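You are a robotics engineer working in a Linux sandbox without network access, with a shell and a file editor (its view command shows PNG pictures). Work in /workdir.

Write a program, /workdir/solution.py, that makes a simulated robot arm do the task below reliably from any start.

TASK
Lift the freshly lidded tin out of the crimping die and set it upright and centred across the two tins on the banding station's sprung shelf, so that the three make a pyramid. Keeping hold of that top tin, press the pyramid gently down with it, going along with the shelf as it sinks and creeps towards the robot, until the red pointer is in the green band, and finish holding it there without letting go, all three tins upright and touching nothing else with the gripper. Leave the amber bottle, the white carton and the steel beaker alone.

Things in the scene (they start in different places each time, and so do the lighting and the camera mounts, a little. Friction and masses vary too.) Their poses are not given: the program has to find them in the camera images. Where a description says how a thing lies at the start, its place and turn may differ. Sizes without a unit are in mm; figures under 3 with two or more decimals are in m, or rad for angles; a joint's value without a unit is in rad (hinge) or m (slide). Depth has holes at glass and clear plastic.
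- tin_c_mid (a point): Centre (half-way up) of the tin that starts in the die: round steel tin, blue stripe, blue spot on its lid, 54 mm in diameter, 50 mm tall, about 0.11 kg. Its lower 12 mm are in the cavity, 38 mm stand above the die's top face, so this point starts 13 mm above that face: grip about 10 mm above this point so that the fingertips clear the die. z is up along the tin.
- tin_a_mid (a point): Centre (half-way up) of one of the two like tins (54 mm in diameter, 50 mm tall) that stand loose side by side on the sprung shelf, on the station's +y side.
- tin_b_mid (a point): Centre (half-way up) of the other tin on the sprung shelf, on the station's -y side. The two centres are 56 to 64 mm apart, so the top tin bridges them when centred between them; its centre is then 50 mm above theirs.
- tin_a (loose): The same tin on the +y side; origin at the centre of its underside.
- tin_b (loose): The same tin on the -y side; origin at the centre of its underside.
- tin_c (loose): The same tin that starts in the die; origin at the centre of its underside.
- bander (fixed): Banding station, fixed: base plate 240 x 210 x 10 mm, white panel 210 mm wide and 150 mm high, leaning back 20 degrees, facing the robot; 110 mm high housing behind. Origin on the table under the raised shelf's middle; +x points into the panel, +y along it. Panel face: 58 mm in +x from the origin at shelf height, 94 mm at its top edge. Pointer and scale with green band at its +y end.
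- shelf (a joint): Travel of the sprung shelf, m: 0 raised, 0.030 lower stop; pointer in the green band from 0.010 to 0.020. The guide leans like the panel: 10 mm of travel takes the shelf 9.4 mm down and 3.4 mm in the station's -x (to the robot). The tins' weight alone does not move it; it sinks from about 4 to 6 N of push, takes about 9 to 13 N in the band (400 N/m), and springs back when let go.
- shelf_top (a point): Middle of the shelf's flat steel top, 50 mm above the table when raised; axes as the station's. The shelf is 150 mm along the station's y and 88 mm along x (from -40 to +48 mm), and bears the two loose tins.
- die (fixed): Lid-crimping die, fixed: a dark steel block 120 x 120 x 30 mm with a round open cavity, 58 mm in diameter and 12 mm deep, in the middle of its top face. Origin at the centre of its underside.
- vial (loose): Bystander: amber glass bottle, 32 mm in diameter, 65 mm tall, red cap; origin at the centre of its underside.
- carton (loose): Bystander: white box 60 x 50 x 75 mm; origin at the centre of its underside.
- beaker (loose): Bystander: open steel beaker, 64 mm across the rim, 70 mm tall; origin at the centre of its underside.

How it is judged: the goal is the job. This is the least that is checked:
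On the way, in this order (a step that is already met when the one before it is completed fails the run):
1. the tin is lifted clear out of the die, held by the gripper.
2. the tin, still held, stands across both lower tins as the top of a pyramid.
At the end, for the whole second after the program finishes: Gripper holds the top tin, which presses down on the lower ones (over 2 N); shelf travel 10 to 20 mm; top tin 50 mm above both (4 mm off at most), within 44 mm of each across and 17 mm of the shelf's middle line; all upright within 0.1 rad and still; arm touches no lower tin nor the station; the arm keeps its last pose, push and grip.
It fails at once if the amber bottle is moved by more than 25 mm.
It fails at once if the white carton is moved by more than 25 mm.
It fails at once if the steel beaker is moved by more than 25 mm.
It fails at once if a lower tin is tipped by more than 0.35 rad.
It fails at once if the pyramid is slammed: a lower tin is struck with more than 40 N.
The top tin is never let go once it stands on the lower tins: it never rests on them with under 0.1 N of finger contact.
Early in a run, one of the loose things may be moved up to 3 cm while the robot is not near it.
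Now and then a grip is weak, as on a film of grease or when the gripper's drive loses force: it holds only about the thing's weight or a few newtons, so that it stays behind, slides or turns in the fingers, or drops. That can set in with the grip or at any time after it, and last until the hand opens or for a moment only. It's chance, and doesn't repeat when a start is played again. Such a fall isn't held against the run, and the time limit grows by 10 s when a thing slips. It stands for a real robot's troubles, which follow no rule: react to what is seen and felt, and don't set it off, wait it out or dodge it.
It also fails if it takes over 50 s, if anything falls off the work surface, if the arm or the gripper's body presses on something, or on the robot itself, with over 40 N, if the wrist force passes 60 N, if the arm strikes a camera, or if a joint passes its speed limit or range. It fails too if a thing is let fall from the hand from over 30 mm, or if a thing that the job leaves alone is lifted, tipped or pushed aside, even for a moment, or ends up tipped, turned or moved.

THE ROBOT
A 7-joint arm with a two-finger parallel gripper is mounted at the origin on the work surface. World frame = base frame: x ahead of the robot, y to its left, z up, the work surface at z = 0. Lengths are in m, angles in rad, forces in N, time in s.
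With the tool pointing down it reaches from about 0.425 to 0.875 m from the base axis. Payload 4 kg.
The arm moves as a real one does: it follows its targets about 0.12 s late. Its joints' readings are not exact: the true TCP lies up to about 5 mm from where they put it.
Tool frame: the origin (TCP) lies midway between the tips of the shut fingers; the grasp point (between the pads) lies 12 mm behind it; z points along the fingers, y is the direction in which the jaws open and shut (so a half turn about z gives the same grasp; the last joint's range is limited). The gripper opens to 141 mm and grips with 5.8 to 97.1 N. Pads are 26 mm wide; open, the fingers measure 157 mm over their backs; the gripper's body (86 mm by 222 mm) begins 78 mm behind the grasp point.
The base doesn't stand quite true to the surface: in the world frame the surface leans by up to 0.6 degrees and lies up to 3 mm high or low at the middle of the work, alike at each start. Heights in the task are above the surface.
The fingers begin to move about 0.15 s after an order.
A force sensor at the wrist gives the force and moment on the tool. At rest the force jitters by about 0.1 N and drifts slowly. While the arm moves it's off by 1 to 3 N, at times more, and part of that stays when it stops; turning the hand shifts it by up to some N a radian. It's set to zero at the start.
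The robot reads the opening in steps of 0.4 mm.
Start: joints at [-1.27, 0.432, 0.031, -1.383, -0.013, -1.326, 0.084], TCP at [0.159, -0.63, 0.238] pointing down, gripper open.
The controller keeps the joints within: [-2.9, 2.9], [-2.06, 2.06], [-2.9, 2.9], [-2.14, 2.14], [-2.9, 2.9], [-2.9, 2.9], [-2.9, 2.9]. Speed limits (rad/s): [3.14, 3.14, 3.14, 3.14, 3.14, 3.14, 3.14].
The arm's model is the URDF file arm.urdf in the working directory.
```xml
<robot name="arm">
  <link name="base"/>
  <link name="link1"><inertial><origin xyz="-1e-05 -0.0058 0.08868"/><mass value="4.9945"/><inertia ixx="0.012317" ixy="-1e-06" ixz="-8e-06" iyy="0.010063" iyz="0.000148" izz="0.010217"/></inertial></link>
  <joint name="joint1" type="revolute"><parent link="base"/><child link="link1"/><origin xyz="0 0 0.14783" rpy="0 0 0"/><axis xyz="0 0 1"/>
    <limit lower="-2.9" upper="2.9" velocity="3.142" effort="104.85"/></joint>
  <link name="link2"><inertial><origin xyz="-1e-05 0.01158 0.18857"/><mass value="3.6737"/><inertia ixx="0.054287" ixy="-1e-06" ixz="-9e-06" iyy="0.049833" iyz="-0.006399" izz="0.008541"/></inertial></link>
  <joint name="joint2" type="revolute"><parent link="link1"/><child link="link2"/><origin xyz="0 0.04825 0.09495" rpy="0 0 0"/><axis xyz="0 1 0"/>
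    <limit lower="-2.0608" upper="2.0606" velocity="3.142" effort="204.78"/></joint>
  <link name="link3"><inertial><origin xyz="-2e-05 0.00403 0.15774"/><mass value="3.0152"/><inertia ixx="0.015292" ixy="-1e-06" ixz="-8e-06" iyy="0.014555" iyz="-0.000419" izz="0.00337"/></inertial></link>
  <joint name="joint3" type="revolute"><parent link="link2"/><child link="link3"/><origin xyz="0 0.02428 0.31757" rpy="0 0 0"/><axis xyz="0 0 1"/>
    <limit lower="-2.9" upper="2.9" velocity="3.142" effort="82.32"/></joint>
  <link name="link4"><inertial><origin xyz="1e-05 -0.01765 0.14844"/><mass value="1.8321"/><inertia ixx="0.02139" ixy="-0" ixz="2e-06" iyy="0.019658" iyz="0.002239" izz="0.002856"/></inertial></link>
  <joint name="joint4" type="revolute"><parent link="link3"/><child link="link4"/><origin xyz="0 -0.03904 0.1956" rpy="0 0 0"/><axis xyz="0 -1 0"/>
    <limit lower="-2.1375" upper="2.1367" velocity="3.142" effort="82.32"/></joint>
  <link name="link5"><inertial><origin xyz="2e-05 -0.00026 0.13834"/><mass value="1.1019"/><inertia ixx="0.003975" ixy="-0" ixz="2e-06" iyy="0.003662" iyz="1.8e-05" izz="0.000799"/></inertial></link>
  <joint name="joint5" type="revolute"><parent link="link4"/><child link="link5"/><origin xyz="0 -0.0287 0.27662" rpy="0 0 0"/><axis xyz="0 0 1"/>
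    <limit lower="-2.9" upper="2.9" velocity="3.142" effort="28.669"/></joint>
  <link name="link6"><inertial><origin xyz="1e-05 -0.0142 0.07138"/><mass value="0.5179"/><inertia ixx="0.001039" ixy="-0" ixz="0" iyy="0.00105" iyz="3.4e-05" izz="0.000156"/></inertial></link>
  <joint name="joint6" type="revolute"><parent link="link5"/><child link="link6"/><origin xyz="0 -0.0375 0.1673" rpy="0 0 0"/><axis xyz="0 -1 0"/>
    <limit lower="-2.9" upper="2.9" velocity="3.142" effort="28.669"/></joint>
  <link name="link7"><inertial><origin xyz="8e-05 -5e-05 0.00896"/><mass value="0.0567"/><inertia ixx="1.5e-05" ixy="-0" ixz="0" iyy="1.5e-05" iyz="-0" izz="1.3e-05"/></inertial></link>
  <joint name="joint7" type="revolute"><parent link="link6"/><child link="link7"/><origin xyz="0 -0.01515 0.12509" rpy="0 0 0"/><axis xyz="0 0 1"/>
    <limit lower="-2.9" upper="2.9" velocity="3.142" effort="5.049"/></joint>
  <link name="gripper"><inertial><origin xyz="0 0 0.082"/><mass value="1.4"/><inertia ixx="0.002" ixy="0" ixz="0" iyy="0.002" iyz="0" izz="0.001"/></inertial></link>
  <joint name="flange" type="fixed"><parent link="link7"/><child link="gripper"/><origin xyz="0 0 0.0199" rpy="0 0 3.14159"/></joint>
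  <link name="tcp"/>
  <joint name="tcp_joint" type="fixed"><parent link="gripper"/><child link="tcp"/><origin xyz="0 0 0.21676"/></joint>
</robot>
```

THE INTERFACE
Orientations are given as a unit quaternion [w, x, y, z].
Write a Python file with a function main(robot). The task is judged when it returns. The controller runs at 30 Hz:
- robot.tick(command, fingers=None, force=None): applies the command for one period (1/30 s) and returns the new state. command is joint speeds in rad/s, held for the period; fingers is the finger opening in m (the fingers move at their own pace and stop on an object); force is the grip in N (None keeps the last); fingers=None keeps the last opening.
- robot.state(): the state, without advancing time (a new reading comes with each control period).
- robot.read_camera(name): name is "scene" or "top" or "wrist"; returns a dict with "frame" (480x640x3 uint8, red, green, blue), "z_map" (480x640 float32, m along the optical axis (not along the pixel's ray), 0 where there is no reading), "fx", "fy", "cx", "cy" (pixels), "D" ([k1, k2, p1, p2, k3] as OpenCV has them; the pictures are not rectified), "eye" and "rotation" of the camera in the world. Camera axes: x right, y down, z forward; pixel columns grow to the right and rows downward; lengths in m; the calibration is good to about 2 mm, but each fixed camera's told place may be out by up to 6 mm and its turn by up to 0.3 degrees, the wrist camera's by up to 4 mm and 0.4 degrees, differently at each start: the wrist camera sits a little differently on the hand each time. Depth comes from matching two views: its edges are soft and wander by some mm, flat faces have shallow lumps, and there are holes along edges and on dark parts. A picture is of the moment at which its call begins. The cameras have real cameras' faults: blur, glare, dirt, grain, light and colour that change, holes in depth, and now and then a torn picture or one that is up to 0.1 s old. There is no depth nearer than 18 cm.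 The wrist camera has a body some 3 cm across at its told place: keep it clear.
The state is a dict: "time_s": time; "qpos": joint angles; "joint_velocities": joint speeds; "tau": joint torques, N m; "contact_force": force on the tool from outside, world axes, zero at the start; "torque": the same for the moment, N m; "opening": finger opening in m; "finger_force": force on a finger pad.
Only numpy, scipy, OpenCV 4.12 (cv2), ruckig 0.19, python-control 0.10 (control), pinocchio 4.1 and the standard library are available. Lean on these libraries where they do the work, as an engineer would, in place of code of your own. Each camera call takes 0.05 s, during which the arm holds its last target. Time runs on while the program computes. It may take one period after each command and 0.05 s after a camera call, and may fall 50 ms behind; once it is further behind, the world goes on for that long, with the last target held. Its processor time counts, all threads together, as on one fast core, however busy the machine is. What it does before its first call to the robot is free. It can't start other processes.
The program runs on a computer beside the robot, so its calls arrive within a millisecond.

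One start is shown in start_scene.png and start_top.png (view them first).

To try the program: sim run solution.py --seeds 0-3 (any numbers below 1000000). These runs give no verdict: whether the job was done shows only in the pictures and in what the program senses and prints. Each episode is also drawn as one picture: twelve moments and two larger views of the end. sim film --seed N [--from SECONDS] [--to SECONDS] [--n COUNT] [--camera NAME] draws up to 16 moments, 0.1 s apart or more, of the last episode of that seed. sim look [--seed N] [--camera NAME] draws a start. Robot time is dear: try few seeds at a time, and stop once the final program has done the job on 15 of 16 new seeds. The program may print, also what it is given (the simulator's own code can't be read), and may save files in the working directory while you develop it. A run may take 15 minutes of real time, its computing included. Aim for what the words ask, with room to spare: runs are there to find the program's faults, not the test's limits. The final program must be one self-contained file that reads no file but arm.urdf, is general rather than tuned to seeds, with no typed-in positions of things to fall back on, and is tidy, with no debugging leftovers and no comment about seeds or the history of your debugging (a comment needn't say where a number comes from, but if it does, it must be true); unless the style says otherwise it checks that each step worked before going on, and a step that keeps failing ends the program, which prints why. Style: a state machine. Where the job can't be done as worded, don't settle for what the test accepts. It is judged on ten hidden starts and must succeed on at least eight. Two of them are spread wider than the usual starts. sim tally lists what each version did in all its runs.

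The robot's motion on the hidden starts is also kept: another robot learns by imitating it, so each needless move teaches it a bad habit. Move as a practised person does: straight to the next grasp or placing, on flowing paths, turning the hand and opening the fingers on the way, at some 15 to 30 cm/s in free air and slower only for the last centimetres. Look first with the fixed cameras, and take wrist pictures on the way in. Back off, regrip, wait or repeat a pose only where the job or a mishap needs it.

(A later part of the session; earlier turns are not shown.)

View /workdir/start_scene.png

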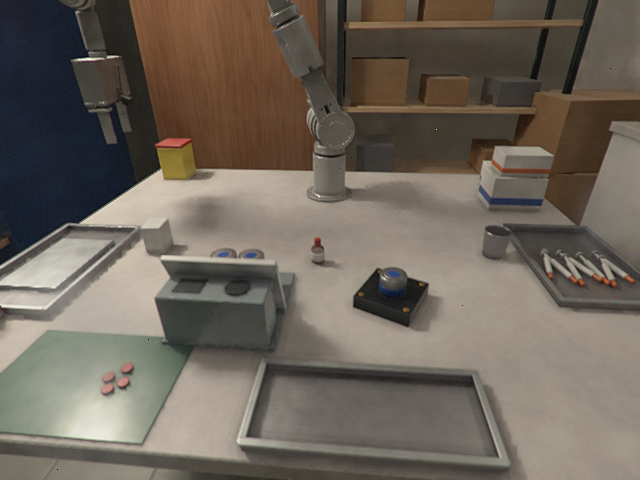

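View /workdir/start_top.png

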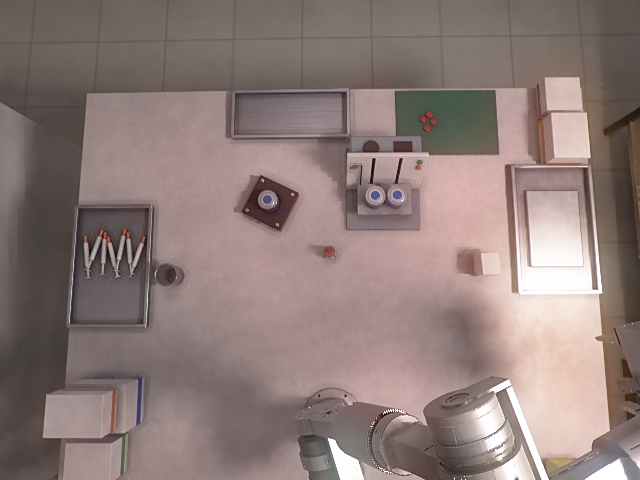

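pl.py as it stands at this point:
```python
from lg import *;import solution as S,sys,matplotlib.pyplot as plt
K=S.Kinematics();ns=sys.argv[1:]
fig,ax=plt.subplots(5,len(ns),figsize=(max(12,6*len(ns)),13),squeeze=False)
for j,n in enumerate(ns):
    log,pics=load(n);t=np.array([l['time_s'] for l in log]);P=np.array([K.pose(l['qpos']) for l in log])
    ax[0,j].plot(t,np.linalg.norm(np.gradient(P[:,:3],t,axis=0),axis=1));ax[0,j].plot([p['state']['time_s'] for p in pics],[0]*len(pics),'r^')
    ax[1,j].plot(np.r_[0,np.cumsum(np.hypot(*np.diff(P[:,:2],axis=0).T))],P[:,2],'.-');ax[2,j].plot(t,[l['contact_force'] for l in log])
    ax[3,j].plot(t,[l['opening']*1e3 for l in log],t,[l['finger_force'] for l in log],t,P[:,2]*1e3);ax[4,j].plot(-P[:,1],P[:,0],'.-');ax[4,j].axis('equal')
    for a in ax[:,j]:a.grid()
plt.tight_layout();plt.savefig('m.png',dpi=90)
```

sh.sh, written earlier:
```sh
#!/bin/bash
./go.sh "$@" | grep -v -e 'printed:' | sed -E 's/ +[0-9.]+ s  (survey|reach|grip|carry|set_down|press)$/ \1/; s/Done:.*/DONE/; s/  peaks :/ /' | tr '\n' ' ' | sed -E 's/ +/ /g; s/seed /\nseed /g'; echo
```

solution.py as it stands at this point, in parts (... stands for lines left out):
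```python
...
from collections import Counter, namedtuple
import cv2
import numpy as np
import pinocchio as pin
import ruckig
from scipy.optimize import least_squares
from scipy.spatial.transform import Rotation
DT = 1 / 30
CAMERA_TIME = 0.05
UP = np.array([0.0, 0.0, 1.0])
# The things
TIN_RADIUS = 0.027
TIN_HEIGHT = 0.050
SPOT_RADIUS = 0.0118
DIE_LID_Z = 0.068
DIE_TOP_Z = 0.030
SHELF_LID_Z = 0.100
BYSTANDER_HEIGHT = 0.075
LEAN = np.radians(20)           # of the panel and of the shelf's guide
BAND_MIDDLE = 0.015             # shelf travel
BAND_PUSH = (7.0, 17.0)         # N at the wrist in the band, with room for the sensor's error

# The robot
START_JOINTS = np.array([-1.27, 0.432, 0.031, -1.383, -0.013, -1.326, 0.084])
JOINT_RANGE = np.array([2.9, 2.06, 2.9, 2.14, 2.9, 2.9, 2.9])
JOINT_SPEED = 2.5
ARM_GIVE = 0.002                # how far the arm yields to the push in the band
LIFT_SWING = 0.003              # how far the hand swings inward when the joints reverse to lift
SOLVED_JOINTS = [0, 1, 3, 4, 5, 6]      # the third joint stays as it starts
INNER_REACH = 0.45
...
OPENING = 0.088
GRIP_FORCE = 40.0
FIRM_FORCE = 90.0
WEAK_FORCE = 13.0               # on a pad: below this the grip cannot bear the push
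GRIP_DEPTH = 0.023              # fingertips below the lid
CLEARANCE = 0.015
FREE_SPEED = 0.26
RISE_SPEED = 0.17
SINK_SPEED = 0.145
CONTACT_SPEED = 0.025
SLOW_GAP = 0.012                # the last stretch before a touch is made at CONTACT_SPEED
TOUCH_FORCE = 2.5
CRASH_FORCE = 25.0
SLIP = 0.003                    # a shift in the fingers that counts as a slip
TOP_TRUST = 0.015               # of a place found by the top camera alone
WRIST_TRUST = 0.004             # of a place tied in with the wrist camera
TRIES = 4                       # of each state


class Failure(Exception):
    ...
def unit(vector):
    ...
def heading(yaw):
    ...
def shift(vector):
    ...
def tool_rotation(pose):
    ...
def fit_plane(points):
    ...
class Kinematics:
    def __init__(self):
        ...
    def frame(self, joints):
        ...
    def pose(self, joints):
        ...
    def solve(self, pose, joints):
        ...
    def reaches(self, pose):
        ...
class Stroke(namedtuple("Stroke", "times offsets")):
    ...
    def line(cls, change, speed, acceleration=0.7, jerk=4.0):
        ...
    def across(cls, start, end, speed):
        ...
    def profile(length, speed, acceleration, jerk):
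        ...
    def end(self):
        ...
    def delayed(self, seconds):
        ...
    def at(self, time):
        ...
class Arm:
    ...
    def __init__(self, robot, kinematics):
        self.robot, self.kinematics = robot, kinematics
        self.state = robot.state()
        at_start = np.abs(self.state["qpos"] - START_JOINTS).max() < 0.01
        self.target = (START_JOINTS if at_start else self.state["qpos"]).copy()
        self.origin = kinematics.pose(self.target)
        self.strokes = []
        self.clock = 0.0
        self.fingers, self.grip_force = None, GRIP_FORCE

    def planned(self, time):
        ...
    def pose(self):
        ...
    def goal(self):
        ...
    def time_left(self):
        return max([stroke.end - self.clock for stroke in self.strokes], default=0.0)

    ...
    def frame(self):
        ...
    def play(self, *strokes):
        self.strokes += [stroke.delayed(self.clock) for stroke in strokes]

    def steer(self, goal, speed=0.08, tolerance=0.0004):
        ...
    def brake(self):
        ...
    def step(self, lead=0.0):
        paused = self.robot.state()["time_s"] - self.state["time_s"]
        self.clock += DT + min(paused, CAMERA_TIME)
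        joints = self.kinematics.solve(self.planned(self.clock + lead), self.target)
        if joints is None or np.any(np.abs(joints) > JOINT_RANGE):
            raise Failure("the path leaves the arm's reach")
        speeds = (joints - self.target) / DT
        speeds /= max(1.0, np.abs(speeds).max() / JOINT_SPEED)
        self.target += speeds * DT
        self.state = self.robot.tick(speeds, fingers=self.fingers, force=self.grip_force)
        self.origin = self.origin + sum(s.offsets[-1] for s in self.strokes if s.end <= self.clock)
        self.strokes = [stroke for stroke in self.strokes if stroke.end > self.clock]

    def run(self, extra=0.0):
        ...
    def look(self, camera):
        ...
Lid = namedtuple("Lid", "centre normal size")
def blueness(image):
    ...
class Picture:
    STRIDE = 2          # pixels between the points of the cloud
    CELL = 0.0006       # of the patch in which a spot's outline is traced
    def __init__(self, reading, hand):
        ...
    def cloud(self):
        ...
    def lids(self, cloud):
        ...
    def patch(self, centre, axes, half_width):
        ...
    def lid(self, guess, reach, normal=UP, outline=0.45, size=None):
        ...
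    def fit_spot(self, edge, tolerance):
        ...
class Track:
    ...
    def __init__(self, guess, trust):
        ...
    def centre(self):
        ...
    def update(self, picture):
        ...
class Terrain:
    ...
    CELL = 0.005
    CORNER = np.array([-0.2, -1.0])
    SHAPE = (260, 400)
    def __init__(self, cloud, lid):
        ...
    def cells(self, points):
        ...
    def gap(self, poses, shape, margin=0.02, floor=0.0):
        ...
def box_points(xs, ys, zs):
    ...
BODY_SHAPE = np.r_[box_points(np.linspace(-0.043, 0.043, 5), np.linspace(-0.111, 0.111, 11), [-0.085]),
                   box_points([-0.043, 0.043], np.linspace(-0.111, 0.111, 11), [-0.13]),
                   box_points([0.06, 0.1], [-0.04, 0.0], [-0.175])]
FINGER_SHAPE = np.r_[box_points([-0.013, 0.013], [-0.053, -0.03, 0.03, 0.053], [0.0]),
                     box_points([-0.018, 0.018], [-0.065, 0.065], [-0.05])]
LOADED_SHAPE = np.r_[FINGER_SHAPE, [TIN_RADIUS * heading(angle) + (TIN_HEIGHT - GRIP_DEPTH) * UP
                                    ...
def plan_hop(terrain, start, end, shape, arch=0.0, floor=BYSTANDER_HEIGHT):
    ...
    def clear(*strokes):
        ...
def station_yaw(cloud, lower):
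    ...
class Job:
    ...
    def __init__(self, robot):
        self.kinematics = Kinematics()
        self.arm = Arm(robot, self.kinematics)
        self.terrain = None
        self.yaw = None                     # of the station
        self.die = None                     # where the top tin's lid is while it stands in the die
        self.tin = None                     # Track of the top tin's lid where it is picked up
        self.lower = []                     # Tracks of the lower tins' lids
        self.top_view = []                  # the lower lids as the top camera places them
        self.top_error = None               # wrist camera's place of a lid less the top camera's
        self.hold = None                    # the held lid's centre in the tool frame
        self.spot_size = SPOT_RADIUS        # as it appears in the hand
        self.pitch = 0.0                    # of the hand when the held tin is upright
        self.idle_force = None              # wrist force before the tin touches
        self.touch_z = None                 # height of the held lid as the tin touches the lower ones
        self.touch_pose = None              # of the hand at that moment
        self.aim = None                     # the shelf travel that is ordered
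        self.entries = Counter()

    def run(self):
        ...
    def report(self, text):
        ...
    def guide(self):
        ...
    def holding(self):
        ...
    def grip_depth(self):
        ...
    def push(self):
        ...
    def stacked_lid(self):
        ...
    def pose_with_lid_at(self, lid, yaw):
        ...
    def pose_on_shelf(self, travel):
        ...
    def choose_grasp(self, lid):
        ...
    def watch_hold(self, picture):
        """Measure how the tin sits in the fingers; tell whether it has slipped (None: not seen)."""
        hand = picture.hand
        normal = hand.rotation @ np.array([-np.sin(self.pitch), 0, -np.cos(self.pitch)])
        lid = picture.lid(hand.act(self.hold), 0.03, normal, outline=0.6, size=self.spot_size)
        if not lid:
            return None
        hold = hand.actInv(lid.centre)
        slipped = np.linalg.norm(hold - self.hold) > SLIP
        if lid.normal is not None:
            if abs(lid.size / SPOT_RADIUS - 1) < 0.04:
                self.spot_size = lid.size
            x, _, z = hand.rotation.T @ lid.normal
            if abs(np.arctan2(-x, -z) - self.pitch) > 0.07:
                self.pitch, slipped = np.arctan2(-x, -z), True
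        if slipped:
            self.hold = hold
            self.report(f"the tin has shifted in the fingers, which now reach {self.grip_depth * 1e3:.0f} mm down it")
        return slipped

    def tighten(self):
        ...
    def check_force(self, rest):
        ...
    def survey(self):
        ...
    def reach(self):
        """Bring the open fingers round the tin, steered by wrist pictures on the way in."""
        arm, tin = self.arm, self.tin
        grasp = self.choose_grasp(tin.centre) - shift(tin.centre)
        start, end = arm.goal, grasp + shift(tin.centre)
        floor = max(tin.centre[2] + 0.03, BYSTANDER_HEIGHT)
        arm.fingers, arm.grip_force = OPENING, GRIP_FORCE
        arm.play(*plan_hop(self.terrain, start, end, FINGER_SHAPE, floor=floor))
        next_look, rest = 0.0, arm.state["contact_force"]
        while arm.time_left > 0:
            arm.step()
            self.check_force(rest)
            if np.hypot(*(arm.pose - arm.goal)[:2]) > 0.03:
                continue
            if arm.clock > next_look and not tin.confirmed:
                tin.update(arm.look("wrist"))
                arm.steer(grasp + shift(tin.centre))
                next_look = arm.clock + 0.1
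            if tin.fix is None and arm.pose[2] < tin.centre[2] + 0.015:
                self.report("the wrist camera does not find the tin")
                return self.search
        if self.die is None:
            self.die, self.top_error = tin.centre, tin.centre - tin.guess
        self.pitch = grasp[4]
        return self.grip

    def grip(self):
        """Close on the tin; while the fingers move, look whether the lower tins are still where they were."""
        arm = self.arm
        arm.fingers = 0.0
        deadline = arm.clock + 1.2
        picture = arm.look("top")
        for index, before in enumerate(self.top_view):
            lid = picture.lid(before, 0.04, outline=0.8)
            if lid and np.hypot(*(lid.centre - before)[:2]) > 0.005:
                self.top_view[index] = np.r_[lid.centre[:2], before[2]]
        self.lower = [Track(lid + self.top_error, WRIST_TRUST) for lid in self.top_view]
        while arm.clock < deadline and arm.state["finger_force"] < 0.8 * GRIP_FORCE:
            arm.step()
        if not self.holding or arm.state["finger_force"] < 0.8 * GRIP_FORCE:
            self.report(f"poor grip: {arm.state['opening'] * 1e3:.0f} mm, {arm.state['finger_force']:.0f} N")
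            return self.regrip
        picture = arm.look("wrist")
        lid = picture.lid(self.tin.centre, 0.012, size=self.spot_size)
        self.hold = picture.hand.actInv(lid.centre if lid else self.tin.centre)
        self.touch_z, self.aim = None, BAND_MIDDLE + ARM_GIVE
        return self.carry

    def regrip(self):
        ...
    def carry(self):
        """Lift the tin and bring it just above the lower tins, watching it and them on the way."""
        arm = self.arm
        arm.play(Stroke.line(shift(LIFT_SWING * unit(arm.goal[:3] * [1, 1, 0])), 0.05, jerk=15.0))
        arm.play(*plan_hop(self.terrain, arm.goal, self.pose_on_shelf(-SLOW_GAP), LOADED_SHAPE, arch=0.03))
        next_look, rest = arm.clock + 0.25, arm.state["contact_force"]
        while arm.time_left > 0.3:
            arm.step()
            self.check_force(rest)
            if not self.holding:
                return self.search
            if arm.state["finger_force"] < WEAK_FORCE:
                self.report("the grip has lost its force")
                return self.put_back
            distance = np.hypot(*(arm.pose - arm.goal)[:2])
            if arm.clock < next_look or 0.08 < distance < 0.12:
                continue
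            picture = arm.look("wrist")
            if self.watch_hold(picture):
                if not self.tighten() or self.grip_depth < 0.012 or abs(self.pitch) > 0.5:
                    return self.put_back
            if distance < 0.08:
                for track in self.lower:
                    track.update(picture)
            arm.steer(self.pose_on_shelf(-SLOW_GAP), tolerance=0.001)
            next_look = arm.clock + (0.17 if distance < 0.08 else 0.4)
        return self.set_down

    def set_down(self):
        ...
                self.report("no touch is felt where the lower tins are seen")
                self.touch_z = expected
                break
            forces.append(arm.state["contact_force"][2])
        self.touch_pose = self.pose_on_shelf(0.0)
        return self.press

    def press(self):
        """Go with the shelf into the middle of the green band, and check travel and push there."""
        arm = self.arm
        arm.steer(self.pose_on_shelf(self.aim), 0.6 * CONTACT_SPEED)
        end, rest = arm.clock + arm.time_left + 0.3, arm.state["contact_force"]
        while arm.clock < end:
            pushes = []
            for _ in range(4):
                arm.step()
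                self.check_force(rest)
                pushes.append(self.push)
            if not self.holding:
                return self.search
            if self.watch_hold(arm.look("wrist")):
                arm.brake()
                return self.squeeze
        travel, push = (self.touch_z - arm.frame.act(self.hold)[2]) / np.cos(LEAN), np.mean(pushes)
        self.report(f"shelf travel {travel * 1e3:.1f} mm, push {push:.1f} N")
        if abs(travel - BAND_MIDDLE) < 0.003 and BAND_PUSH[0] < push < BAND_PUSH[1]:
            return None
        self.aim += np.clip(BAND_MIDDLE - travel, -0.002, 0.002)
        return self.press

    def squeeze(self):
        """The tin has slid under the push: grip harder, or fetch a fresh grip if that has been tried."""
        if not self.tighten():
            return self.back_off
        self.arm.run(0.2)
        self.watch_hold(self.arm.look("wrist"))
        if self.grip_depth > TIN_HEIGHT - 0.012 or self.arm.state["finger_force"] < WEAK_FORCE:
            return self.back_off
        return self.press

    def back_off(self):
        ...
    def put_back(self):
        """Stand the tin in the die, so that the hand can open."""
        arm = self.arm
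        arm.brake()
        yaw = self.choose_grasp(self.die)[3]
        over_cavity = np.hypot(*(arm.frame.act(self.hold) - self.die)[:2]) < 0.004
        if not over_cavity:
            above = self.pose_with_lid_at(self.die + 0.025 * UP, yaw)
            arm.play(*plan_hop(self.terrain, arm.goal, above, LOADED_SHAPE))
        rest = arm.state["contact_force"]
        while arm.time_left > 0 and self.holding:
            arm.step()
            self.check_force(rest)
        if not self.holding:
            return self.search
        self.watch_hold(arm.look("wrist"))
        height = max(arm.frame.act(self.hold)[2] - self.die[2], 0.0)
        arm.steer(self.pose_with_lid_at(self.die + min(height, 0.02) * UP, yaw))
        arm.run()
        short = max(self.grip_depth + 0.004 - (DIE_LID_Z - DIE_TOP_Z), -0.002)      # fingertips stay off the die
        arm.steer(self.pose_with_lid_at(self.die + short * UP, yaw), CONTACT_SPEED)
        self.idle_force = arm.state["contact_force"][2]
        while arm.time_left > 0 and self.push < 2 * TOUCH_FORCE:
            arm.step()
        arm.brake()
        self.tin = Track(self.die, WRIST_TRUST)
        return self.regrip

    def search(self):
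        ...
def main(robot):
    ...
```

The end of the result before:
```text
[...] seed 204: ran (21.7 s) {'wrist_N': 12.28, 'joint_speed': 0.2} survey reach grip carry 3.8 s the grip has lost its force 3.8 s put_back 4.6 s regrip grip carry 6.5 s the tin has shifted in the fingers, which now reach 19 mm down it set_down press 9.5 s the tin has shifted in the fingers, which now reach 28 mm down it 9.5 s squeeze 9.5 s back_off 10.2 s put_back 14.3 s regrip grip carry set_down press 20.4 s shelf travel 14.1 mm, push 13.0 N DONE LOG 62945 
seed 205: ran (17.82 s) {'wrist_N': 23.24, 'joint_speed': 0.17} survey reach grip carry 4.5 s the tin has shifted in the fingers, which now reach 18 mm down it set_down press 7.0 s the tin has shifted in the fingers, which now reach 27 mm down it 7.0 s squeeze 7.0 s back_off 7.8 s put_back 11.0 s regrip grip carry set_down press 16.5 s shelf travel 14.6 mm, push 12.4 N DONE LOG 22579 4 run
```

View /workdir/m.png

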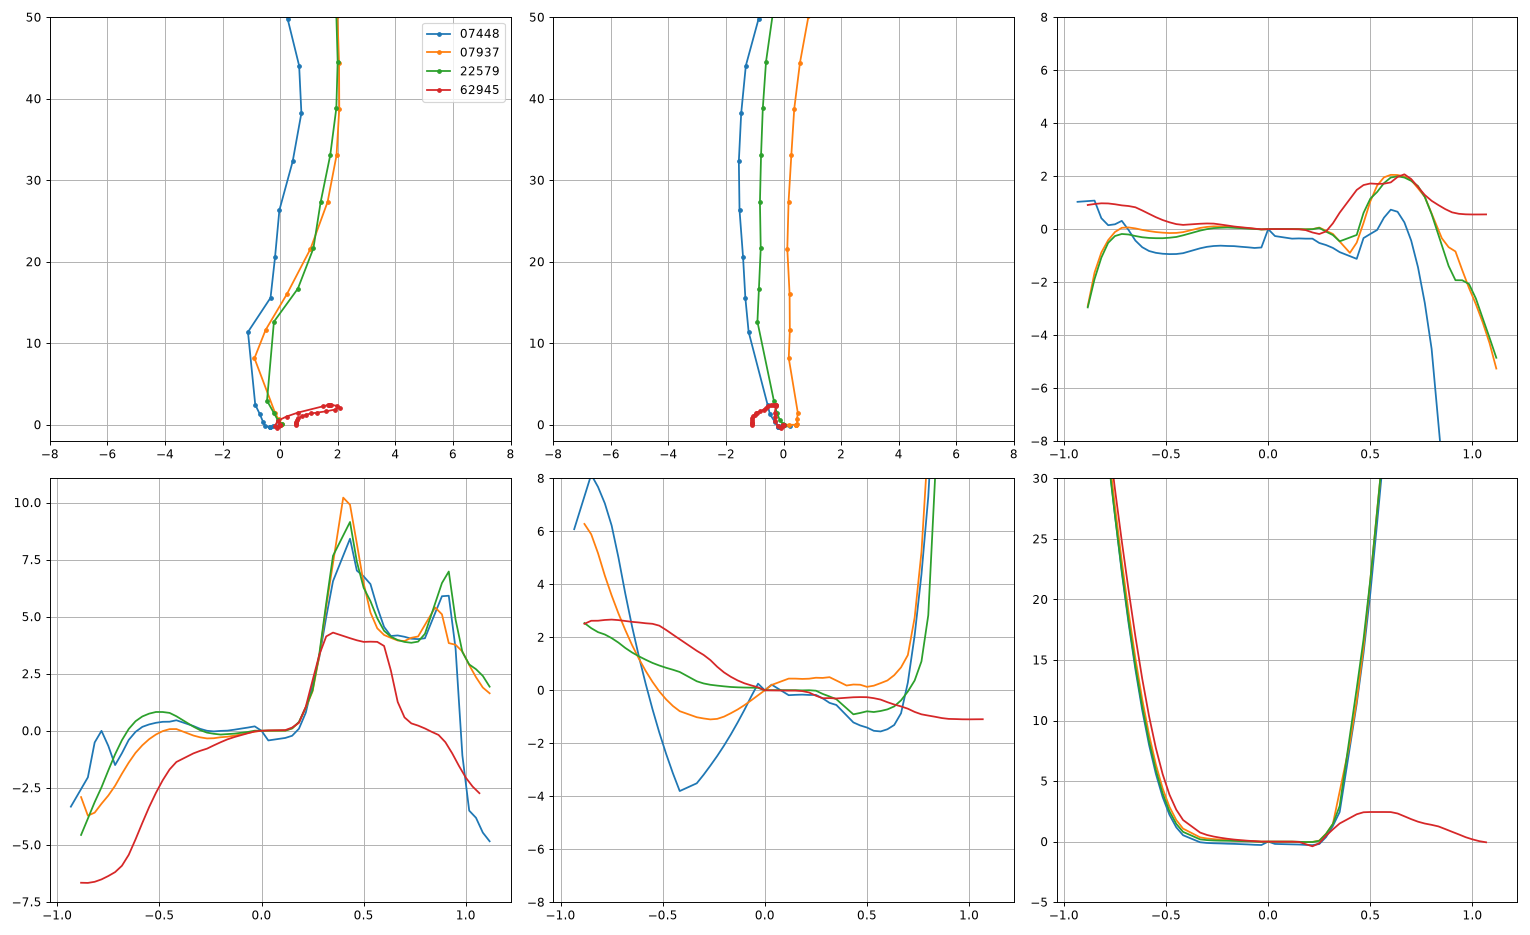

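```bash
cd /workdir; python pl.py 07448 62945 22579
```

View /workdir/m.png

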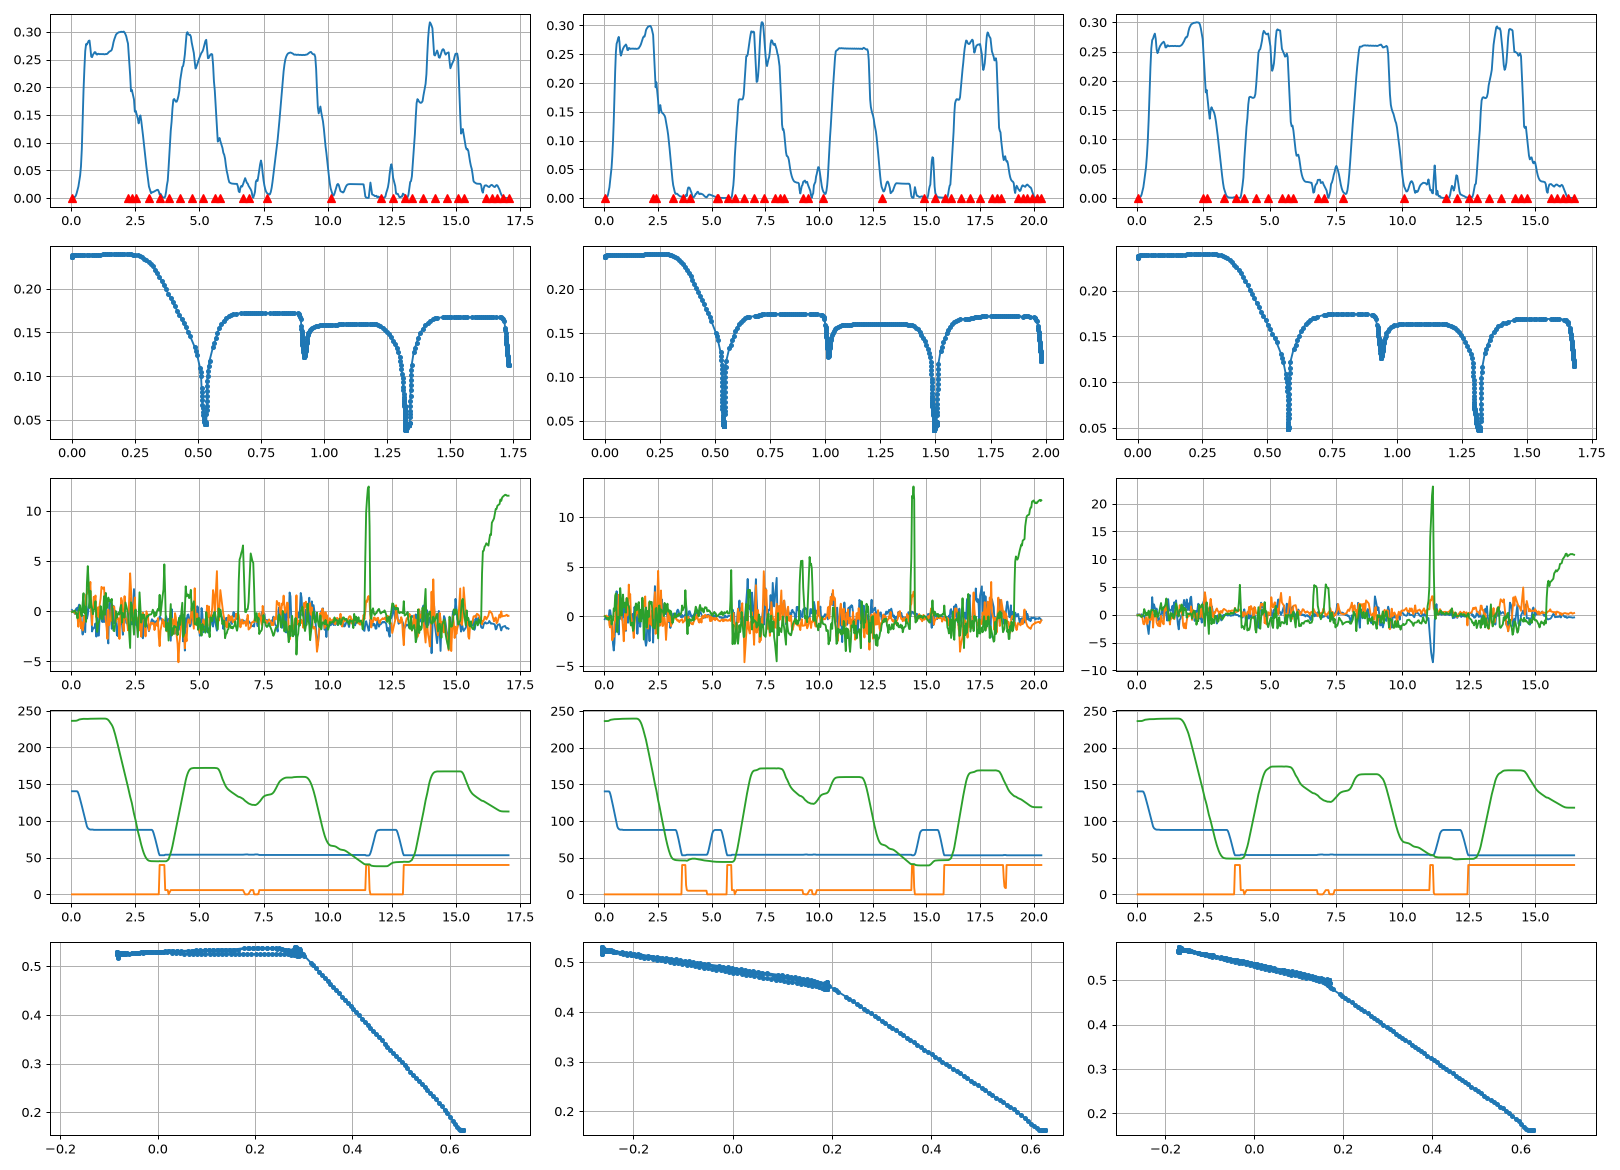

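```bash
cd /workdir; python - <<'E'
s=open('solution.py').read()
def rep(a,b):
    global s
    assert s.count(a)==1,(s.count(a),a);s=s.replace(a,b)
def between(a,b,new):
    global s
    i=s.index(a);j=s.index(b,i);s=s[:i]+new+s[j:]
rep("""        arm.play(Stroke.line(shift(LIFT_SWING * unit(arm.goal[:3] * [1, 1, 0])), 0.05, jerk=15.0))
""","""        outward = unit(arm.goal[:3] * [1, 1, 0])
        arm.play(Stroke.line(shift(LIFT_SWING * (outward + UP / 2)), 0.05, jerk=15.0))
""")
rep("""        hold = hand.actInv(lid.centre)
        slipped = np.linalg.norm(hold - self.hold) > SLIP
""","""        self.hold = hand.actInv(lid.centre)
        slipped = np.linalg.norm(self.hold - self.seat) > SLIP
""")
rep("            self.hold = hold\n","            self.seat = self.hold\n")
rep("self.hold = picture.hand.actInv(lid.centre if lid","self.hold = self.seat = picture.hand.actInv(lid.centre if lid")
rep("        self.spot_size = SPOT_RADIUS ","        self.seat = None                    # the same at the grip, or after the last slip\n        self.spot_size = SPOT_RADIUS ")
between("    def press(self):","    def squeeze(self):",'''    def press(self):
        """Go with the shelf into the middle of the green band, and check travel, push and centring there."""
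        arm = self.arm
        rest, end = arm.state["contact_force"], arm.clock + SETTLE_TIME
        arm.steer(self.pose_on_shelf(self.aim), PRESS_SPEED)
        while arm.clock < end:
            end = max(end, arm.clock + arm.time_left + SETTLE_TIME) if arm.strokes else end
            for _ in range(4):
                arm.step()
                self.check_force(rest)
            if not self.holding:
                return self.search
            if self.watch_hold(arm.look("wrist")):
                arm.brake()
                return self.squeeze
            if np.linalg.norm(self.hold - self.seat) > SLIP / 2:
                arm.steer(self.pose_on_shelf(self.aim), PRESS_SPEED, tolerance=0.0015)
        lid = arm.frame.act(self.hold)
        travel = (self.touch_z - lid[2]) / np.cos(LEAN)
        off_centre = np.hypot(*(lid - self.stacked_lid() - travel * self.guide)[:2])
        self.report(f"shelf travel {travel * 1e3:.1f} mm, push {self.push:.1f} N, {off_centre * 1e3:.1f} mm off centre")
        if abs(travel - BAND_MIDDLE) < 0.0025 and BAND_PUSH[0] < self.push < BAND_PUSH[1] and off_centre < 0.006:
            return None
        self.aim += np.clip(BAND_MIDDLE - travel, -0.002, 0.002)
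        return self.press

''')
rep("""            end = max(end, arm.clock + arm.time_left + SETTLE_TIME) if arm.strokes else end
""","")
rep("""        rest, end = arm.state["contact_force"], arm.clock + SETTLE_TIME
        arm.steer(self.pose_on_shelf(self.aim), PRESS_SPEED)
        while arm.clock < end:
""","""        rest, since = arm.state["contact_force"], arm.clock
        arm.steer(self.pose_on_shelf(self.aim), PRESS_SPEED)
        while arm.clock < max(since, arm.busy_until) + SETTLE_TIME:
""")
rep("""        return max([stroke.end - self.clock for stroke in self.strokes], default=0.0)""","""        return max(self.busy_until - self.clock, 0.0)""")
rep("        self.clock = 0.0\n","        self.clock = self.busy_until = 0.0\n")
rep("""        self.strokes += [stroke.delayed(self.clock) for stroke in strokes]
""","""        self.strokes += [stroke.delayed(self.clock) for stroke in strokes]
        self.busy_until = max(stroke.end for stroke in self.strokes)
""")
rep("CONTACT_SPEED = 0.025\n","CONTACT_SPEED = 0.025\nPRESS_SPEED = 0.015             # for what is added to a press once it is under way\nSETTLE_TIME = 0.3\n")
rep("""            arm.step()
        arm.brake()
        self.tin = Track(self.die""","""            arm.step()
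        if arm.time_left > 0:
            arm.brake()
            arm.steer(arm.goal + shift(0.003 * UP))     # the target is ahead of the arm by about this
        self.tin = Track(self.die""")
rep("""        self.push < 2 * TOUCH_FORCE""" if False else "self.push < 2 * TOUCH_FORCE","self.push < 1.5 * TOUCH_FORCE")
open('solution.py','w').write(s)
E
sed -n '/^class Job/,$p' solution.py; awk 'length>120' solution.py; python -m pyflakes solution.py; wc -l solution.py
```

```text
class Job:
    """Each state is a method that checks its own result and returns the next state."""

    def __init__(self, robot):
        self.kinematics = Kinematics()
        self.arm = Arm(robot, self.kinematics)
        self.terrain = None
        self.yaw = None                     # of the station
        self.die = None                     # where the top tin's lid is while it stands in the die
        self.tin = None                     # Track of the top tin's lid where it is picked up
        self.lower = []                     # Tracks of the lower tins' lids
        self.top_view = []                  # the lower lids as the top camera places them
        self.top_error = None               # wrist camera's place of a lid less the top camera's
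        self.hold = None                    # the held lid's centre in the tool frame
        self.seat = None                    # the same at the grip, or after the last slip
        self.spot_size = SPOT_RADIUS        # as it appears in the hand
        self.pitch = 0.0                    # of the hand when the held tin is upright
        self.idle_force = None              # wrist force before the tin touches
        self.touch_z = None                 # height of the held lid as the tin touches the lower ones
        self.touch_pose = None              # of the hand at that moment
        self.aim = None                     # the shelf travel that is ordered
        self.entries = Counter()

    def run(self):
        state = self.survey
        while state:
            self.entries[state.__name__] += 1
            if self.entries[state.__name__] > TRIES + 2 * (state == self.press):
                raise Failure(f"the step '{state.__name__}' keeps failing")
            self.report(state.__name__)
            state = state()

    def report(self, text):
        print(f"{self.arm.state['time_s']:5.1f} s  {text}")

    # ---- what the states share

    @property
    def guide(self):
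        """The direction in which the shelf sinks."""
        return -np.cos(LEAN) * UP - np.sin(LEAN) * heading(self.yaw)

    @property
    def holding(self):
        return abs(self.arm.state["opening"] - 2 * TIN_RADIUS) < 0.008

    @property
    def grip_depth(self):
        return -self.hold[2]

    @property
    def push(self):
        return self.arm.state["contact_force"][2] - self.idle_force

    def stacked_lid(self):
        """Where the top tin's lid belongs while the shelf is raised."""
        errors = [t.fix - t.guess for t in self.lower if t.fix is not None]
        shared = errors[0] if errors and np.linalg.norm(errors[0]) < 0.008 else 0.0
        return np.mean([t.guess + shared if t.fix is None else t.fix for t in self.lower], 0) + TIN_HEIGHT * UP

    def pose_with_lid_at(self, lid, yaw):
        pose = np.r_[lid, yaw, self.pitch]
        return pose - shift(tool_rotation(pose) @ self.hold)

    def pose_on_shelf(self, travel):
        lid = self.stacked_lid()
        if self.touch_z is not None:
            lid[2] = self.touch_z
        return self.pose_with_lid_at(lid + travel * self.guide, self.yaw)

    def choose_grasp(self, lid):
        """The grasp nearest to the hand's pose at the shelf that is in reach and clear of things,
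        both where the tin stands and at the end of the press."""
        options = [(turn, pitch) for turn in np.arange(-16, 17) * 0.1 for pitch in np.arange(-10, 13) * 0.04]
        options.sort(key=lambda option: abs(option[0]) + 4 * abs(option[1]))
        grasps = np.array([np.r_[lid, self.yaw + turn, pitch] for turn, pitch in options])
        presses = np.array([np.r_[self.stacked_lid() + 0.02 * self.guide, self.yaw, pitch] for _, pitch in options])
        for poses in (grasps, presses):
            poses[:, :3] += GRIP_DEPTH * tool_rotation(poses)[:, :, 2]
        usable = self.terrain.gap(presses, BODY_SHAPE) > CLEARANCE
        if self.die is not None and np.linalg.norm(lid - self.die) > 0.01:
            usable &= self.terrain.gap(grasps, FINGER_SHAPE, margin=0.005) > 0.003
        for margin in (0.03, 0.015):
            for index in np.flatnonzero(usable & (self.terrain.gap(grasps, BODY_SHAPE, margin) > CLEARANCE)):
                if self.kinematics.reaches(grasps[index]) and self.kinematics.reaches(presses[index]):
                    return grasps[index]
        raise Failure("no grasp of the tin is both in reach and clear of other things")

    def watch_hold(self, picture):
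        """Measure how the tin sits in the fingers; tell whether it has slipped (None: not seen)."""
        hand = picture.hand
        normal = hand.rotation @ np.array([-np.sin(self.pitch), 0, -np.cos(self.pitch)])
        lid = picture.lid(hand.act(self.hold), 0.03, normal, outline=0.6, size=self.spot_size)
        if not lid:
            return None
        self.hold = hand.actInv(lid.centre)
        slipped = np.linalg.norm(self.hold - self.seat) > SLIP
        if lid.normal is not None:
            if abs(lid.size / SPOT_RADIUS - 1) < 0.04:
                self.spot_size = lid.size
            x, _, z = hand.rotation.T @ lid.normal
            if abs(np.arctan2(-x, -z) - self.pitch) > 0.07:
                self.pitch, slipped = np.arctan2(-x, -z), True
        if slipped:
            self.seat = self.hold
            self.report(f"the tin has shifted in the fingers, which now reach {self.grip_depth * 1e3:.0f} mm down it")
        return slipped

    def tighten(self):
        """Grip as firmly as may be; False if the grip is that firm already."""
        before, self.arm.grip_force = self.arm.grip_force, FIRM_FORCE
        return before < FIRM_FORCE

    def check_force(self, rest):
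        if np.linalg.norm(self.arm.state["contact_force"] - rest) > CRASH_FORCE:
            self.arm.brake()
            self.arm.run()
            raise Failure("the hand has run into something")

    # ---- the states

    def survey(self):
        """Find the three tins, the station's heading and the lie of the land with the top camera."""
        picture = self.arm.look("top")
        cloud = picture.cloud()
        radius = np.hypot(cloud[..., 0], cloud[..., 1])
        table = cloud[(np.abs(cloud[..., 2]) < 0.025) & (cloud[..., 0] > 0.25) & (radius < 0.8)]
        centre, normal = fit_plane(table[::7])
        lids = [np.r_[lid[:2], (lid - centre) @ normal] for lid in picture.lids(cloud)]
        lower = [lid for lid in lids if abs(lid[2] - SHELF_LID_Z) < 0.012]
        in_die = [lid for lid in lids if abs(lid[2] - DIE_LID_Z) < 0.012]
        if len(lower) != 2 or len(in_die) != 1 or np.linalg.norm(lower[0] - lower[1]) > 0.08:
            self.report("the top camera does not show one tin in the die and two side by side on the shelf")
            self.arm.run(0.3)
            return self.survey
        cloud[..., 2] = (cloud - centre) @ normal
        self.yaw = station_yaw(cloud, lower)
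        if self.yaw is None:
            self.report("the station's panel is not seen")
            return self.survey
        self.terrain = Terrain(cloud, in_die[0])
        self.top_view = lower
        self.tin, self.lower = Track(in_die[0], TOP_TRUST), [Track(lid, TOP_TRUST) for lid in lower]
        return self.reach

    def reach(self):
        """Bring the open fingers round the tin, steered by wrist pictures on the way in."""
        arm, tin = self.arm, self.tin
        grasp = self.choose_grasp(tin.centre) - shift(tin.centre)
        start, end = arm.goal, grasp + shift(tin.centre)
        floor = max(tin.centre[2] + 0.03, BYSTANDER_HEIGHT)
        arm.fingers, arm.grip_force = OPENING, GRIP_FORCE
        arm.play(*plan_hop(self.terrain, start, end, FINGER_SHAPE, floor=floor))
        next_look, rest = 0.0, arm.state["contact_force"]
        while arm.time_left > 0:
            arm.step()
            self.check_force(rest)
            if np.hypot(*(arm.pose - arm.goal)[:2]) > 0.03:
                continue
            if arm.clock > next_look and not tin.confirmed:
                tin.update(arm.look("wrist"))
                arm.steer(grasp + shift(tin.centre))
                next_look = arm.clock + 0.1
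            if tin.fix is None and arm.pose[2] < tin.centre[2] + 0.015:
                self.report("the wrist camera does not find the tin")
                return self.search
        if self.die is None:
            self.die, self.top_error = tin.centre, tin.centre - tin.guess
        self.pitch = grasp[4]
        return self.grip

    def grip(self):
        """Close on the tin; while the fingers move, look whether the lower tins are still where they were."""
        arm = self.arm
        arm.fingers = 0.0
        deadline = arm.clock + 1.2
        picture = arm.look("top")
        for index, before in enumerate(self.top_view):
            lid = picture.lid(before, 0.04, outline=0.8)
            if lid and np.hypot(*(lid.centre - before)[:2]) > 0.005:
                self.top_view[index] = np.r_[lid.centre[:2], before[2]]
        self.lower = [Track(lid + self.top_error, WRIST_TRUST) for lid in self.top_view]
        while arm.clock < deadline and arm.state["finger_force"] < 0.8 * GRIP_FORCE:
            arm.step()
        if not self.holding or arm.state["finger_force"] < 0.8 * GRIP_FORCE:
            self.report(f"poor grip: {arm.state['opening'] * 1e3:.0f} mm, {arm.state['finger_force']:.0f} N")
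            return self.regrip
        picture = arm.look("wrist")
        lid = picture.lid(self.tin.centre, 0.012, size=self.spot_size)
        self.hold = self.seat = picture.hand.actInv(lid.centre if lid else self.tin.centre)
        self.touch_z, self.aim = None, BAND_MIDDLE + ARM_GIVE
        return self.carry

    def regrip(self):
        """Open the fingers round the standing tin and take it afresh."""
        arm = self.arm
        arm.fingers, arm.grip_force = OPENING, GRIP_FORCE
        arm.run(0.5)
        for _ in range(3):
            lid = arm.look("wrist").lid(self.tin.centre, 0.015, size=self.spot_size)
            if lid:
                pose = np.r_[lid.centre, arm.goal[3], self.choose_grasp(lid.centre)[4]]
                self.tin, self.pitch = Track(lid.centre, WRIST_TRUST), pose[4]
                arm.steer(pose + shift(GRIP_DEPTH * tool_rotation(pose)[:, 2]), tolerance=0.002)
                arm.run()
                return self.grip
        return self.search

    def carry(self):
        """Lift the tin and bring it just above the lower tins, watching it and them on the way."""
        arm = self.arm
        outward = unit(arm.goal[:3] * [1, 1, 0])
        arm.play(Stroke.line(shift(LIFT_SWING * (outward + UP / 2)), 0.05, jerk=15.0))
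        arm.play(*plan_hop(self.terrain, arm.goal, self.pose_on_shelf(-SLOW_GAP), LOADED_SHAPE, arch=0.03))
        next_look, rest = arm.clock + 0.25, arm.state["contact_force"]
        while arm.time_left > 0.3:
            arm.step()
            self.check_force(rest)
            if not self.holding:
                return self.search
            if arm.state["finger_force"] < WEAK_FORCE:
                self.report("the grip has lost its force")
                return self.put_back
            distance = np.hypot(*(arm.pose - arm.goal)[:2])
            if arm.clock < next_look or 0.08 < distance < 0.12:
                continue
            picture = arm.look("wrist")
            if self.watch_hold(picture):
                if not self.tighten() or self.grip_depth < 0.012 or abs(self.pitch) > 0.5:
                    return self.put_back
            if distance < 0.08:
                for track in self.lower:
                    track.update(picture)
            arm.steer(self.pose_on_shelf(-SLOW_GAP), tolerance=0.001)
            next_look = arm.clock + (0.17 if distance < 0.08 else 0.4)
        return self.set_down

    def set_down(self):
        """Come down slowly along the guide until the tin stands on the lower two."""
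        arm = self.arm
        expected = self.stacked_lid()[2]
        arm.steer(self.pose_on_shelf(self.aim), CONTACT_SPEED)
        forces, rest = [arm.state["contact_force"][2]], arm.state["contact_force"]
        while True:
            arm.step()
            self.check_force(rest)
            if not self.holding:
                return self.search
            height = arm.frame.act(self.hold)[2]
            self.idle_force = np.median(forces[-10:])
            if height < expected + 0.004 and self.push > TOUCH_FORCE:
                self.touch_z = (height + expected) / 2
                break
            if height < expected - 0.003 or arm.time_left == 0:
                self.report("no touch is felt where the lower tins are seen")
                self.touch_z = expected
                break
            forces.append(arm.state["contact_force"][2])
        self.touch_pose = self.pose_on_shelf(0.0)
        return self.press

    def press(self):
        """Go with the shelf into the middle of the green band, and check travel, push and centring there."""
        arm = self.arm
        rest, since = arm.state["contact_force"], arm.clock
        arm.steer(self.pose_on_shelf(self.aim), PRESS_SPEED)
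        while arm.clock < max(since, arm.busy_until) + SETTLE_TIME:
            for _ in range(4):
                arm.step()
                self.check_force(rest)
            if not self.holding:
                return self.search
            if self.watch_hold(arm.look("wrist")):
                arm.brake()
                return self.squeeze
            if np.linalg.norm(self.hold - self.seat) > SLIP / 2:
                arm.steer(self.pose_on_shelf(self.aim), PRESS_SPEED, tolerance=0.0015)
        lid = arm.frame.act(self.hold)
        travel = (self.touch_z - lid[2]) / np.cos(LEAN)
        off_centre = np.hypot(*(lid - self.stacked_lid() - travel * self.guide)[:2])
        self.report(f"shelf travel {travel * 1e3:.1f} mm, push {self.push:.1f} N, {off_centre * 1e3:.1f} mm off centre")
        if abs(travel - BAND_MIDDLE) < 0.0025 and BAND_PUSH[0] < self.push < BAND_PUSH[1] and off_centre < 0.006:
            return None
        self.aim += np.clip(BAND_MIDDLE - travel, -0.002, 0.002)
        return self.press

    def squeeze(self):
        """The tin has slid under the push: grip harder, or fetch a fresh grip if that has been tried."""
        if not self.tighten():
            return self.back_off
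        self.arm.run(0.2)
        self.watch_hold(self.arm.look("wrist"))
        if self.grip_depth > TIN_HEIGHT - 0.012 or self.arm.state["finger_force"] < WEAK_FORCE:
            return self.back_off
        return self.press

    def back_off(self):
        """Go back up the guide, which lifts the tin off the pyramid unless it stays behind there."""
        arm = self.arm
        arm.steer(self.touch_pose - shift(0.005 * self.guide), 2 * CONTACT_SPEED)
        arm.run(0.1)
        self.watch_hold(arm.look("wrist"))
        if arm.frame.act(self.hold)[2] < self.touch_z + 0.003:
            self.report("the tin stays on the pyramid")
            return self.press
        return self.put_back

    def put_back(self):
        """Stand the tin in the die, so that the hand can open."""
        arm = self.arm
        arm.brake()
        yaw = self.choose_grasp(self.die)[3]
        over_cavity = np.hypot(*(arm.frame.act(self.hold) - self.die)[:2]) < 0.004
        if not over_cavity:
            above = self.pose_with_lid_at(self.die + 0.025 * UP, yaw)
            arm.play(*plan_hop(self.terrain, arm.goal, above, LOADED_SHAPE))
        rest = arm.state["contact_force"]
        while arm.time_left > 0 and self.holding:
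            arm.step()
            self.check_force(rest)
        if not self.holding:
            return self.search
        self.watch_hold(arm.look("wrist"))
        height = max(arm.frame.act(self.hold)[2] - self.die[2], 0.0)
        arm.steer(self.pose_with_lid_at(self.die + min(height, 0.02) * UP, yaw))
        arm.run()
        short = max(self.grip_depth + 0.004 - (DIE_LID_Z - DIE_TOP_Z), -0.002)      # fingertips stay off the die
        arm.steer(self.pose_with_lid_at(self.die + short * UP, yaw), CONTACT_SPEED)
        self.idle_force = arm.state["contact_force"][2]
        while arm.time_left > 0 and self.push < 1.5 * TOUCH_FORCE:
            arm.step()
        if arm.time_left > 0:
            arm.brake()
            arm.steer(arm.goal + shift(0.003 * UP))     # the target is ahead of the arm by about this
        self.tin = Track(self.die, WRIST_TRUST)
        return self.regrip

    def search(self):
        """Find the tin after it has left the fingers: from where the hand is, then from higher up."""
        arm = self.arm
        arm.brake()
        arm.fingers, arm.grip_force = OPENING, GRIP_FORCE
        arm.run(0.4)
        lookout = np.r_[arm.goal[:2] - 0.04 * unit(arm.goal[:2]), 0.3, arm.goal[3], 0.0]
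        for attempt in range(4):
            if attempt == 2:
                arm.play(*plan_hop(self.terrain, arm.goal, lookout, FINGER_SHAPE))
            arm.run(0.1)
            picture = arm.look("wrist")
            for lid in picture.lids(picture.cloud()):
                if all(np.linalg.norm(lid - track.centre) > TIN_RADIUS for track in self.lower):
                    self.tin = Track(lid, WRIST_TRUST)
                    self.tin.update(picture)
                    return self.reach
        raise Failure("the tin is not found standing with its lid up")


def main(robot):
    cv2.setNumThreads(1)
    try:
        Job(robot).run()
        print("Done: holding the pyramid down with the pointer in the green band.")
    except Failure as failure:
        print(f"Stopped: {failure}.")
862 solution.py
```

```bash
cd /workdir; python - <<'E'
s=open('solution.py').read()
def rep(a,b):
    global s
    assert s.count(a)==1,(s.count(a),a);s=s.replace(a,b)
rep("TRIES + 2 * (state == self.press):","TRIES:");rep("TRIES = 4 ","TRIES = 5 ")
rep("        self.clock = self.busy_until = 0.0\n","        self.clock = self.busy_until = 0.0\n        self.firm_at = 0.0                  # when the pads last pressed with more than WEAK_FORCE\n")
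rep("        self.origin = self.origin + sum(s.offsets","""        if self.state["finger_force"] > WEAK_FORCE:
            self.firm_at = self.clock
        self.origin = self.origin + sum(s.offsets""")
rep("""    @property
    def grip_depth""","""    @property
    def grip_is_weak(self):
        return self.arm.clock - self.arm.firm_at > 0.15

    @property
    def grip_depth""")
rep("""            if arm.state["finger_force"] < WEAK_FORCE:
""","""            if self.grip_is_weak:
""")
rep("""self.arm.state["finger_force"] < WEAK_FORCE:""","self.grip_is_weak:")
rep("""            height = arm.frame.act(self.hold)[2]
            self.idle""","""            if self.grip_is_weak:
                self.report("the grip has lost its force")
                return self.put_back
            height = arm.frame.act(self.hold)[2]
            self.idle""")
rep("""        return self.set_down
""","""        if np.linalg.norm(self.lower[0].centre - self.lower[1].centre) > WIDEST_PAIR:
            arm.run()
            raise Failure("the lower tins stand too far apart to be bridged")
        return self.set_down
""")
rep("np.linalg.norm(lower[0] - lower[1]) > 0.08:","np.linalg.norm(lower[0] - lower[1]) > WIDEST_PAIR:")
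rep("BYSTANDER_HEIGHT = ","WIDEST_PAIR = 0.085             # between the centres of two tins that a third can bridge\nBYSTANDER_HEIGHT = ")
rep("PRESS_SPEED = 0.015             # for what is added to a press once it is under way","PRESS_SPEED = 0.015             # for corrections to the press")
open('solution.py','w').write(s)
E
sed -i 's/\[2\]>4.5/[2]>4.5 and t>6/' hook_grease.txt; rm logs/*; ./sh.sh 206 hook_grease.txt; ./sh.sh 207 hook_drive.txt; ./sh.sh 208 hook_stay.txt; ./sh.sh 11 hook_drop.txt;  ./sh.sh 8 hook_drop.txt; sed -n 1,75p solution.py; wc solution.py
```

```text

seed 206: ran (20.6 s) {'wrist_N': 10.84, 'joint_speed': 0.18} survey reach grip carry set_down press 7.7 s the tin has shifted in the fingers, which now reach 32 mm down it 7.7 s squeeze 8.0 s the tin has shifted in the fingers, which now reach 36 mm down it press 8.5 s the tin has shifted in the fingers, which now reach 39 mm down it 8.5 s squeeze 8.5 s back_off 9.3 s put_back 13.3 s regrip grip carry set_down press 19.2 s shelf travel 14.4 mm, push 11.6 N, 0.6 mm off centre DONE LOG 57093 1 run 

seed 207: ran (19.3 s) {'wrist_N': 10.48, 'joint_speed': 0.2} survey reach grip carry set_down press 7.5 s the tin has shifted in the fingers, which now reach 38 mm down it 7.5 s squeeze 7.8 s back_off 8.7 s put_back 12.3 s regrip grip carry set_down press 17.9 s shelf travel 15.2 mm, push 11.8 N, 0.3 mm off centre DONE LOG 41000 1 run 

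seed 208: ran (13.02 s) {'wrist_N': 10.59, 'joint_speed': 0.17} survey reach grip carry 3.9 s the tin has shifted in the fingers, which now reach 19 mm down it 4.3 s the grip has lost its force 4.3 s put_back 4.4 s search reach grip carry set_down press 11.7 s shelf travel 14.5 mm, push 12.3 N, 0.6 mm off centre DONE LOG 99809 1 run 

seed 11: ran (9.4 s) {'wrist_N': 3.88, 'joint_speed': 0.18} survey reach grip inject drop after 1.20 carry 5.5 s the grip has lost its force 5.5 s put_back 5.7 s search Stopped: the tin is not found standing with its lid up. LOG 84911 1 run 

seed 8: ran (8.82 s) {'wrist_N': 3.33, 'joint_speed': 0.16} survey reach grip inject drop after 0.82 carry 5.0 s the grip has lost its force 5.0 s put_back 5.2 s search Stopped: the tin is not found standing with its lid up. LOG 35242 1 run 
"""Take the tin out of the die, stack it on the two shelf tins and press the shelf into the green band.

The job is a state machine (class Job):

    survey -> reach -> grip -> carry -> set_down -> press -> done

with squeeze, back_off, put_back, regrip and search for a grip that turns out weak.

A pose is [x, y, z, yaw, pitch] of the TCP: yaw is the heading of the tool's x axis, pitch a turn
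about the jaw axis (0: fingers straight down).  A tin is located by the blue spot on its lid.
"""
from collections import Counter, namedtuple

import cv2
import numpy as np
import pinocchio as pin
import ruckig
from scipy.optimize import least_squares
from scipy.spatial.transform import Rotation

DT = 1 / 30
CAMERA_TIME = 0.05
UP = np.array([0.0, 0.0, 1.0])

# The things
TIN_RADIUS = 0.027
TIN_HEIGHT = 0.050
SPOT_RADIUS = 0.0118
DIE_LID_Z = 0.068
DIE_TOP_Z = 0.030
SHELF_LID_Z = 0.100
WIDEST_PAIR = 0.085             # between the centres of two tins that a third can bridge
BYSTANDER_HEIGHT = 0.075
LEAN = np.radians(20)           # of the panel and of the shelf's guide
BAND_MIDDLE = 0.015             # shelf travel
BAND_PUSH = (7.0, 17.0)         # N at the wrist in the band, with room for the sensor's error

# The robot
START_JOINTS = np.array([-1.27, 0.432, 0.031, -1.383, -0.013, -1.326, 0.084])
JOINT_RANGE = np.array([2.9, 2.06, 2.9, 2.14, 2.9, 2.9, 2.9])
JOINT_SPEED = 2.5
ARM_GIVE = 0.002                # how far the arm yields to the push in the band
LIFT_SWING = 0.003              # how far the hand swings inward when the joints reverse to lift
SOLVED_JOINTS = [0, 1, 3, 4, 5, 6]      # the third joint stays as it starts
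INNER_REACH = 0.45

# The handling
OPENING = 0.088
GRIP_FORCE = 40.0
FIRM_FORCE = 90.0
WEAK_FORCE = 13.0               # on a pad: below this the grip cannot bear the push
GRIP_DEPTH = 0.023              # fingertips below the lid
CLEARANCE = 0.015
FREE_SPEED = 0.26
RISE_SPEED = 0.17
SINK_SPEED = 0.145
CONTACT_SPEED = 0.025
PRESS_SPEED = 0.015             # for corrections to the press
SETTLE_TIME = 0.3
SLOW_GAP = 0.012                # the last stretch before a touch is made at CONTACT_SPEED
TOUCH_FORCE = 2.5
CRASH_FORCE = 25.0
SLIP = 0.003                    # a shift in the fingers that counts as a slip
TOP_TRUST = 0.015               # of a place found by the top camera alone
WRIST_TRUST = 0.004             # of a place tied in with the wrist camera
TRIES = 5                       # of each state


class Failure(Exception):
    """The job cannot go on; the message says why."""


def unit(vector):
    return vector / np.linalg.norm(vector)

  876  4688 41336 solution.py
```

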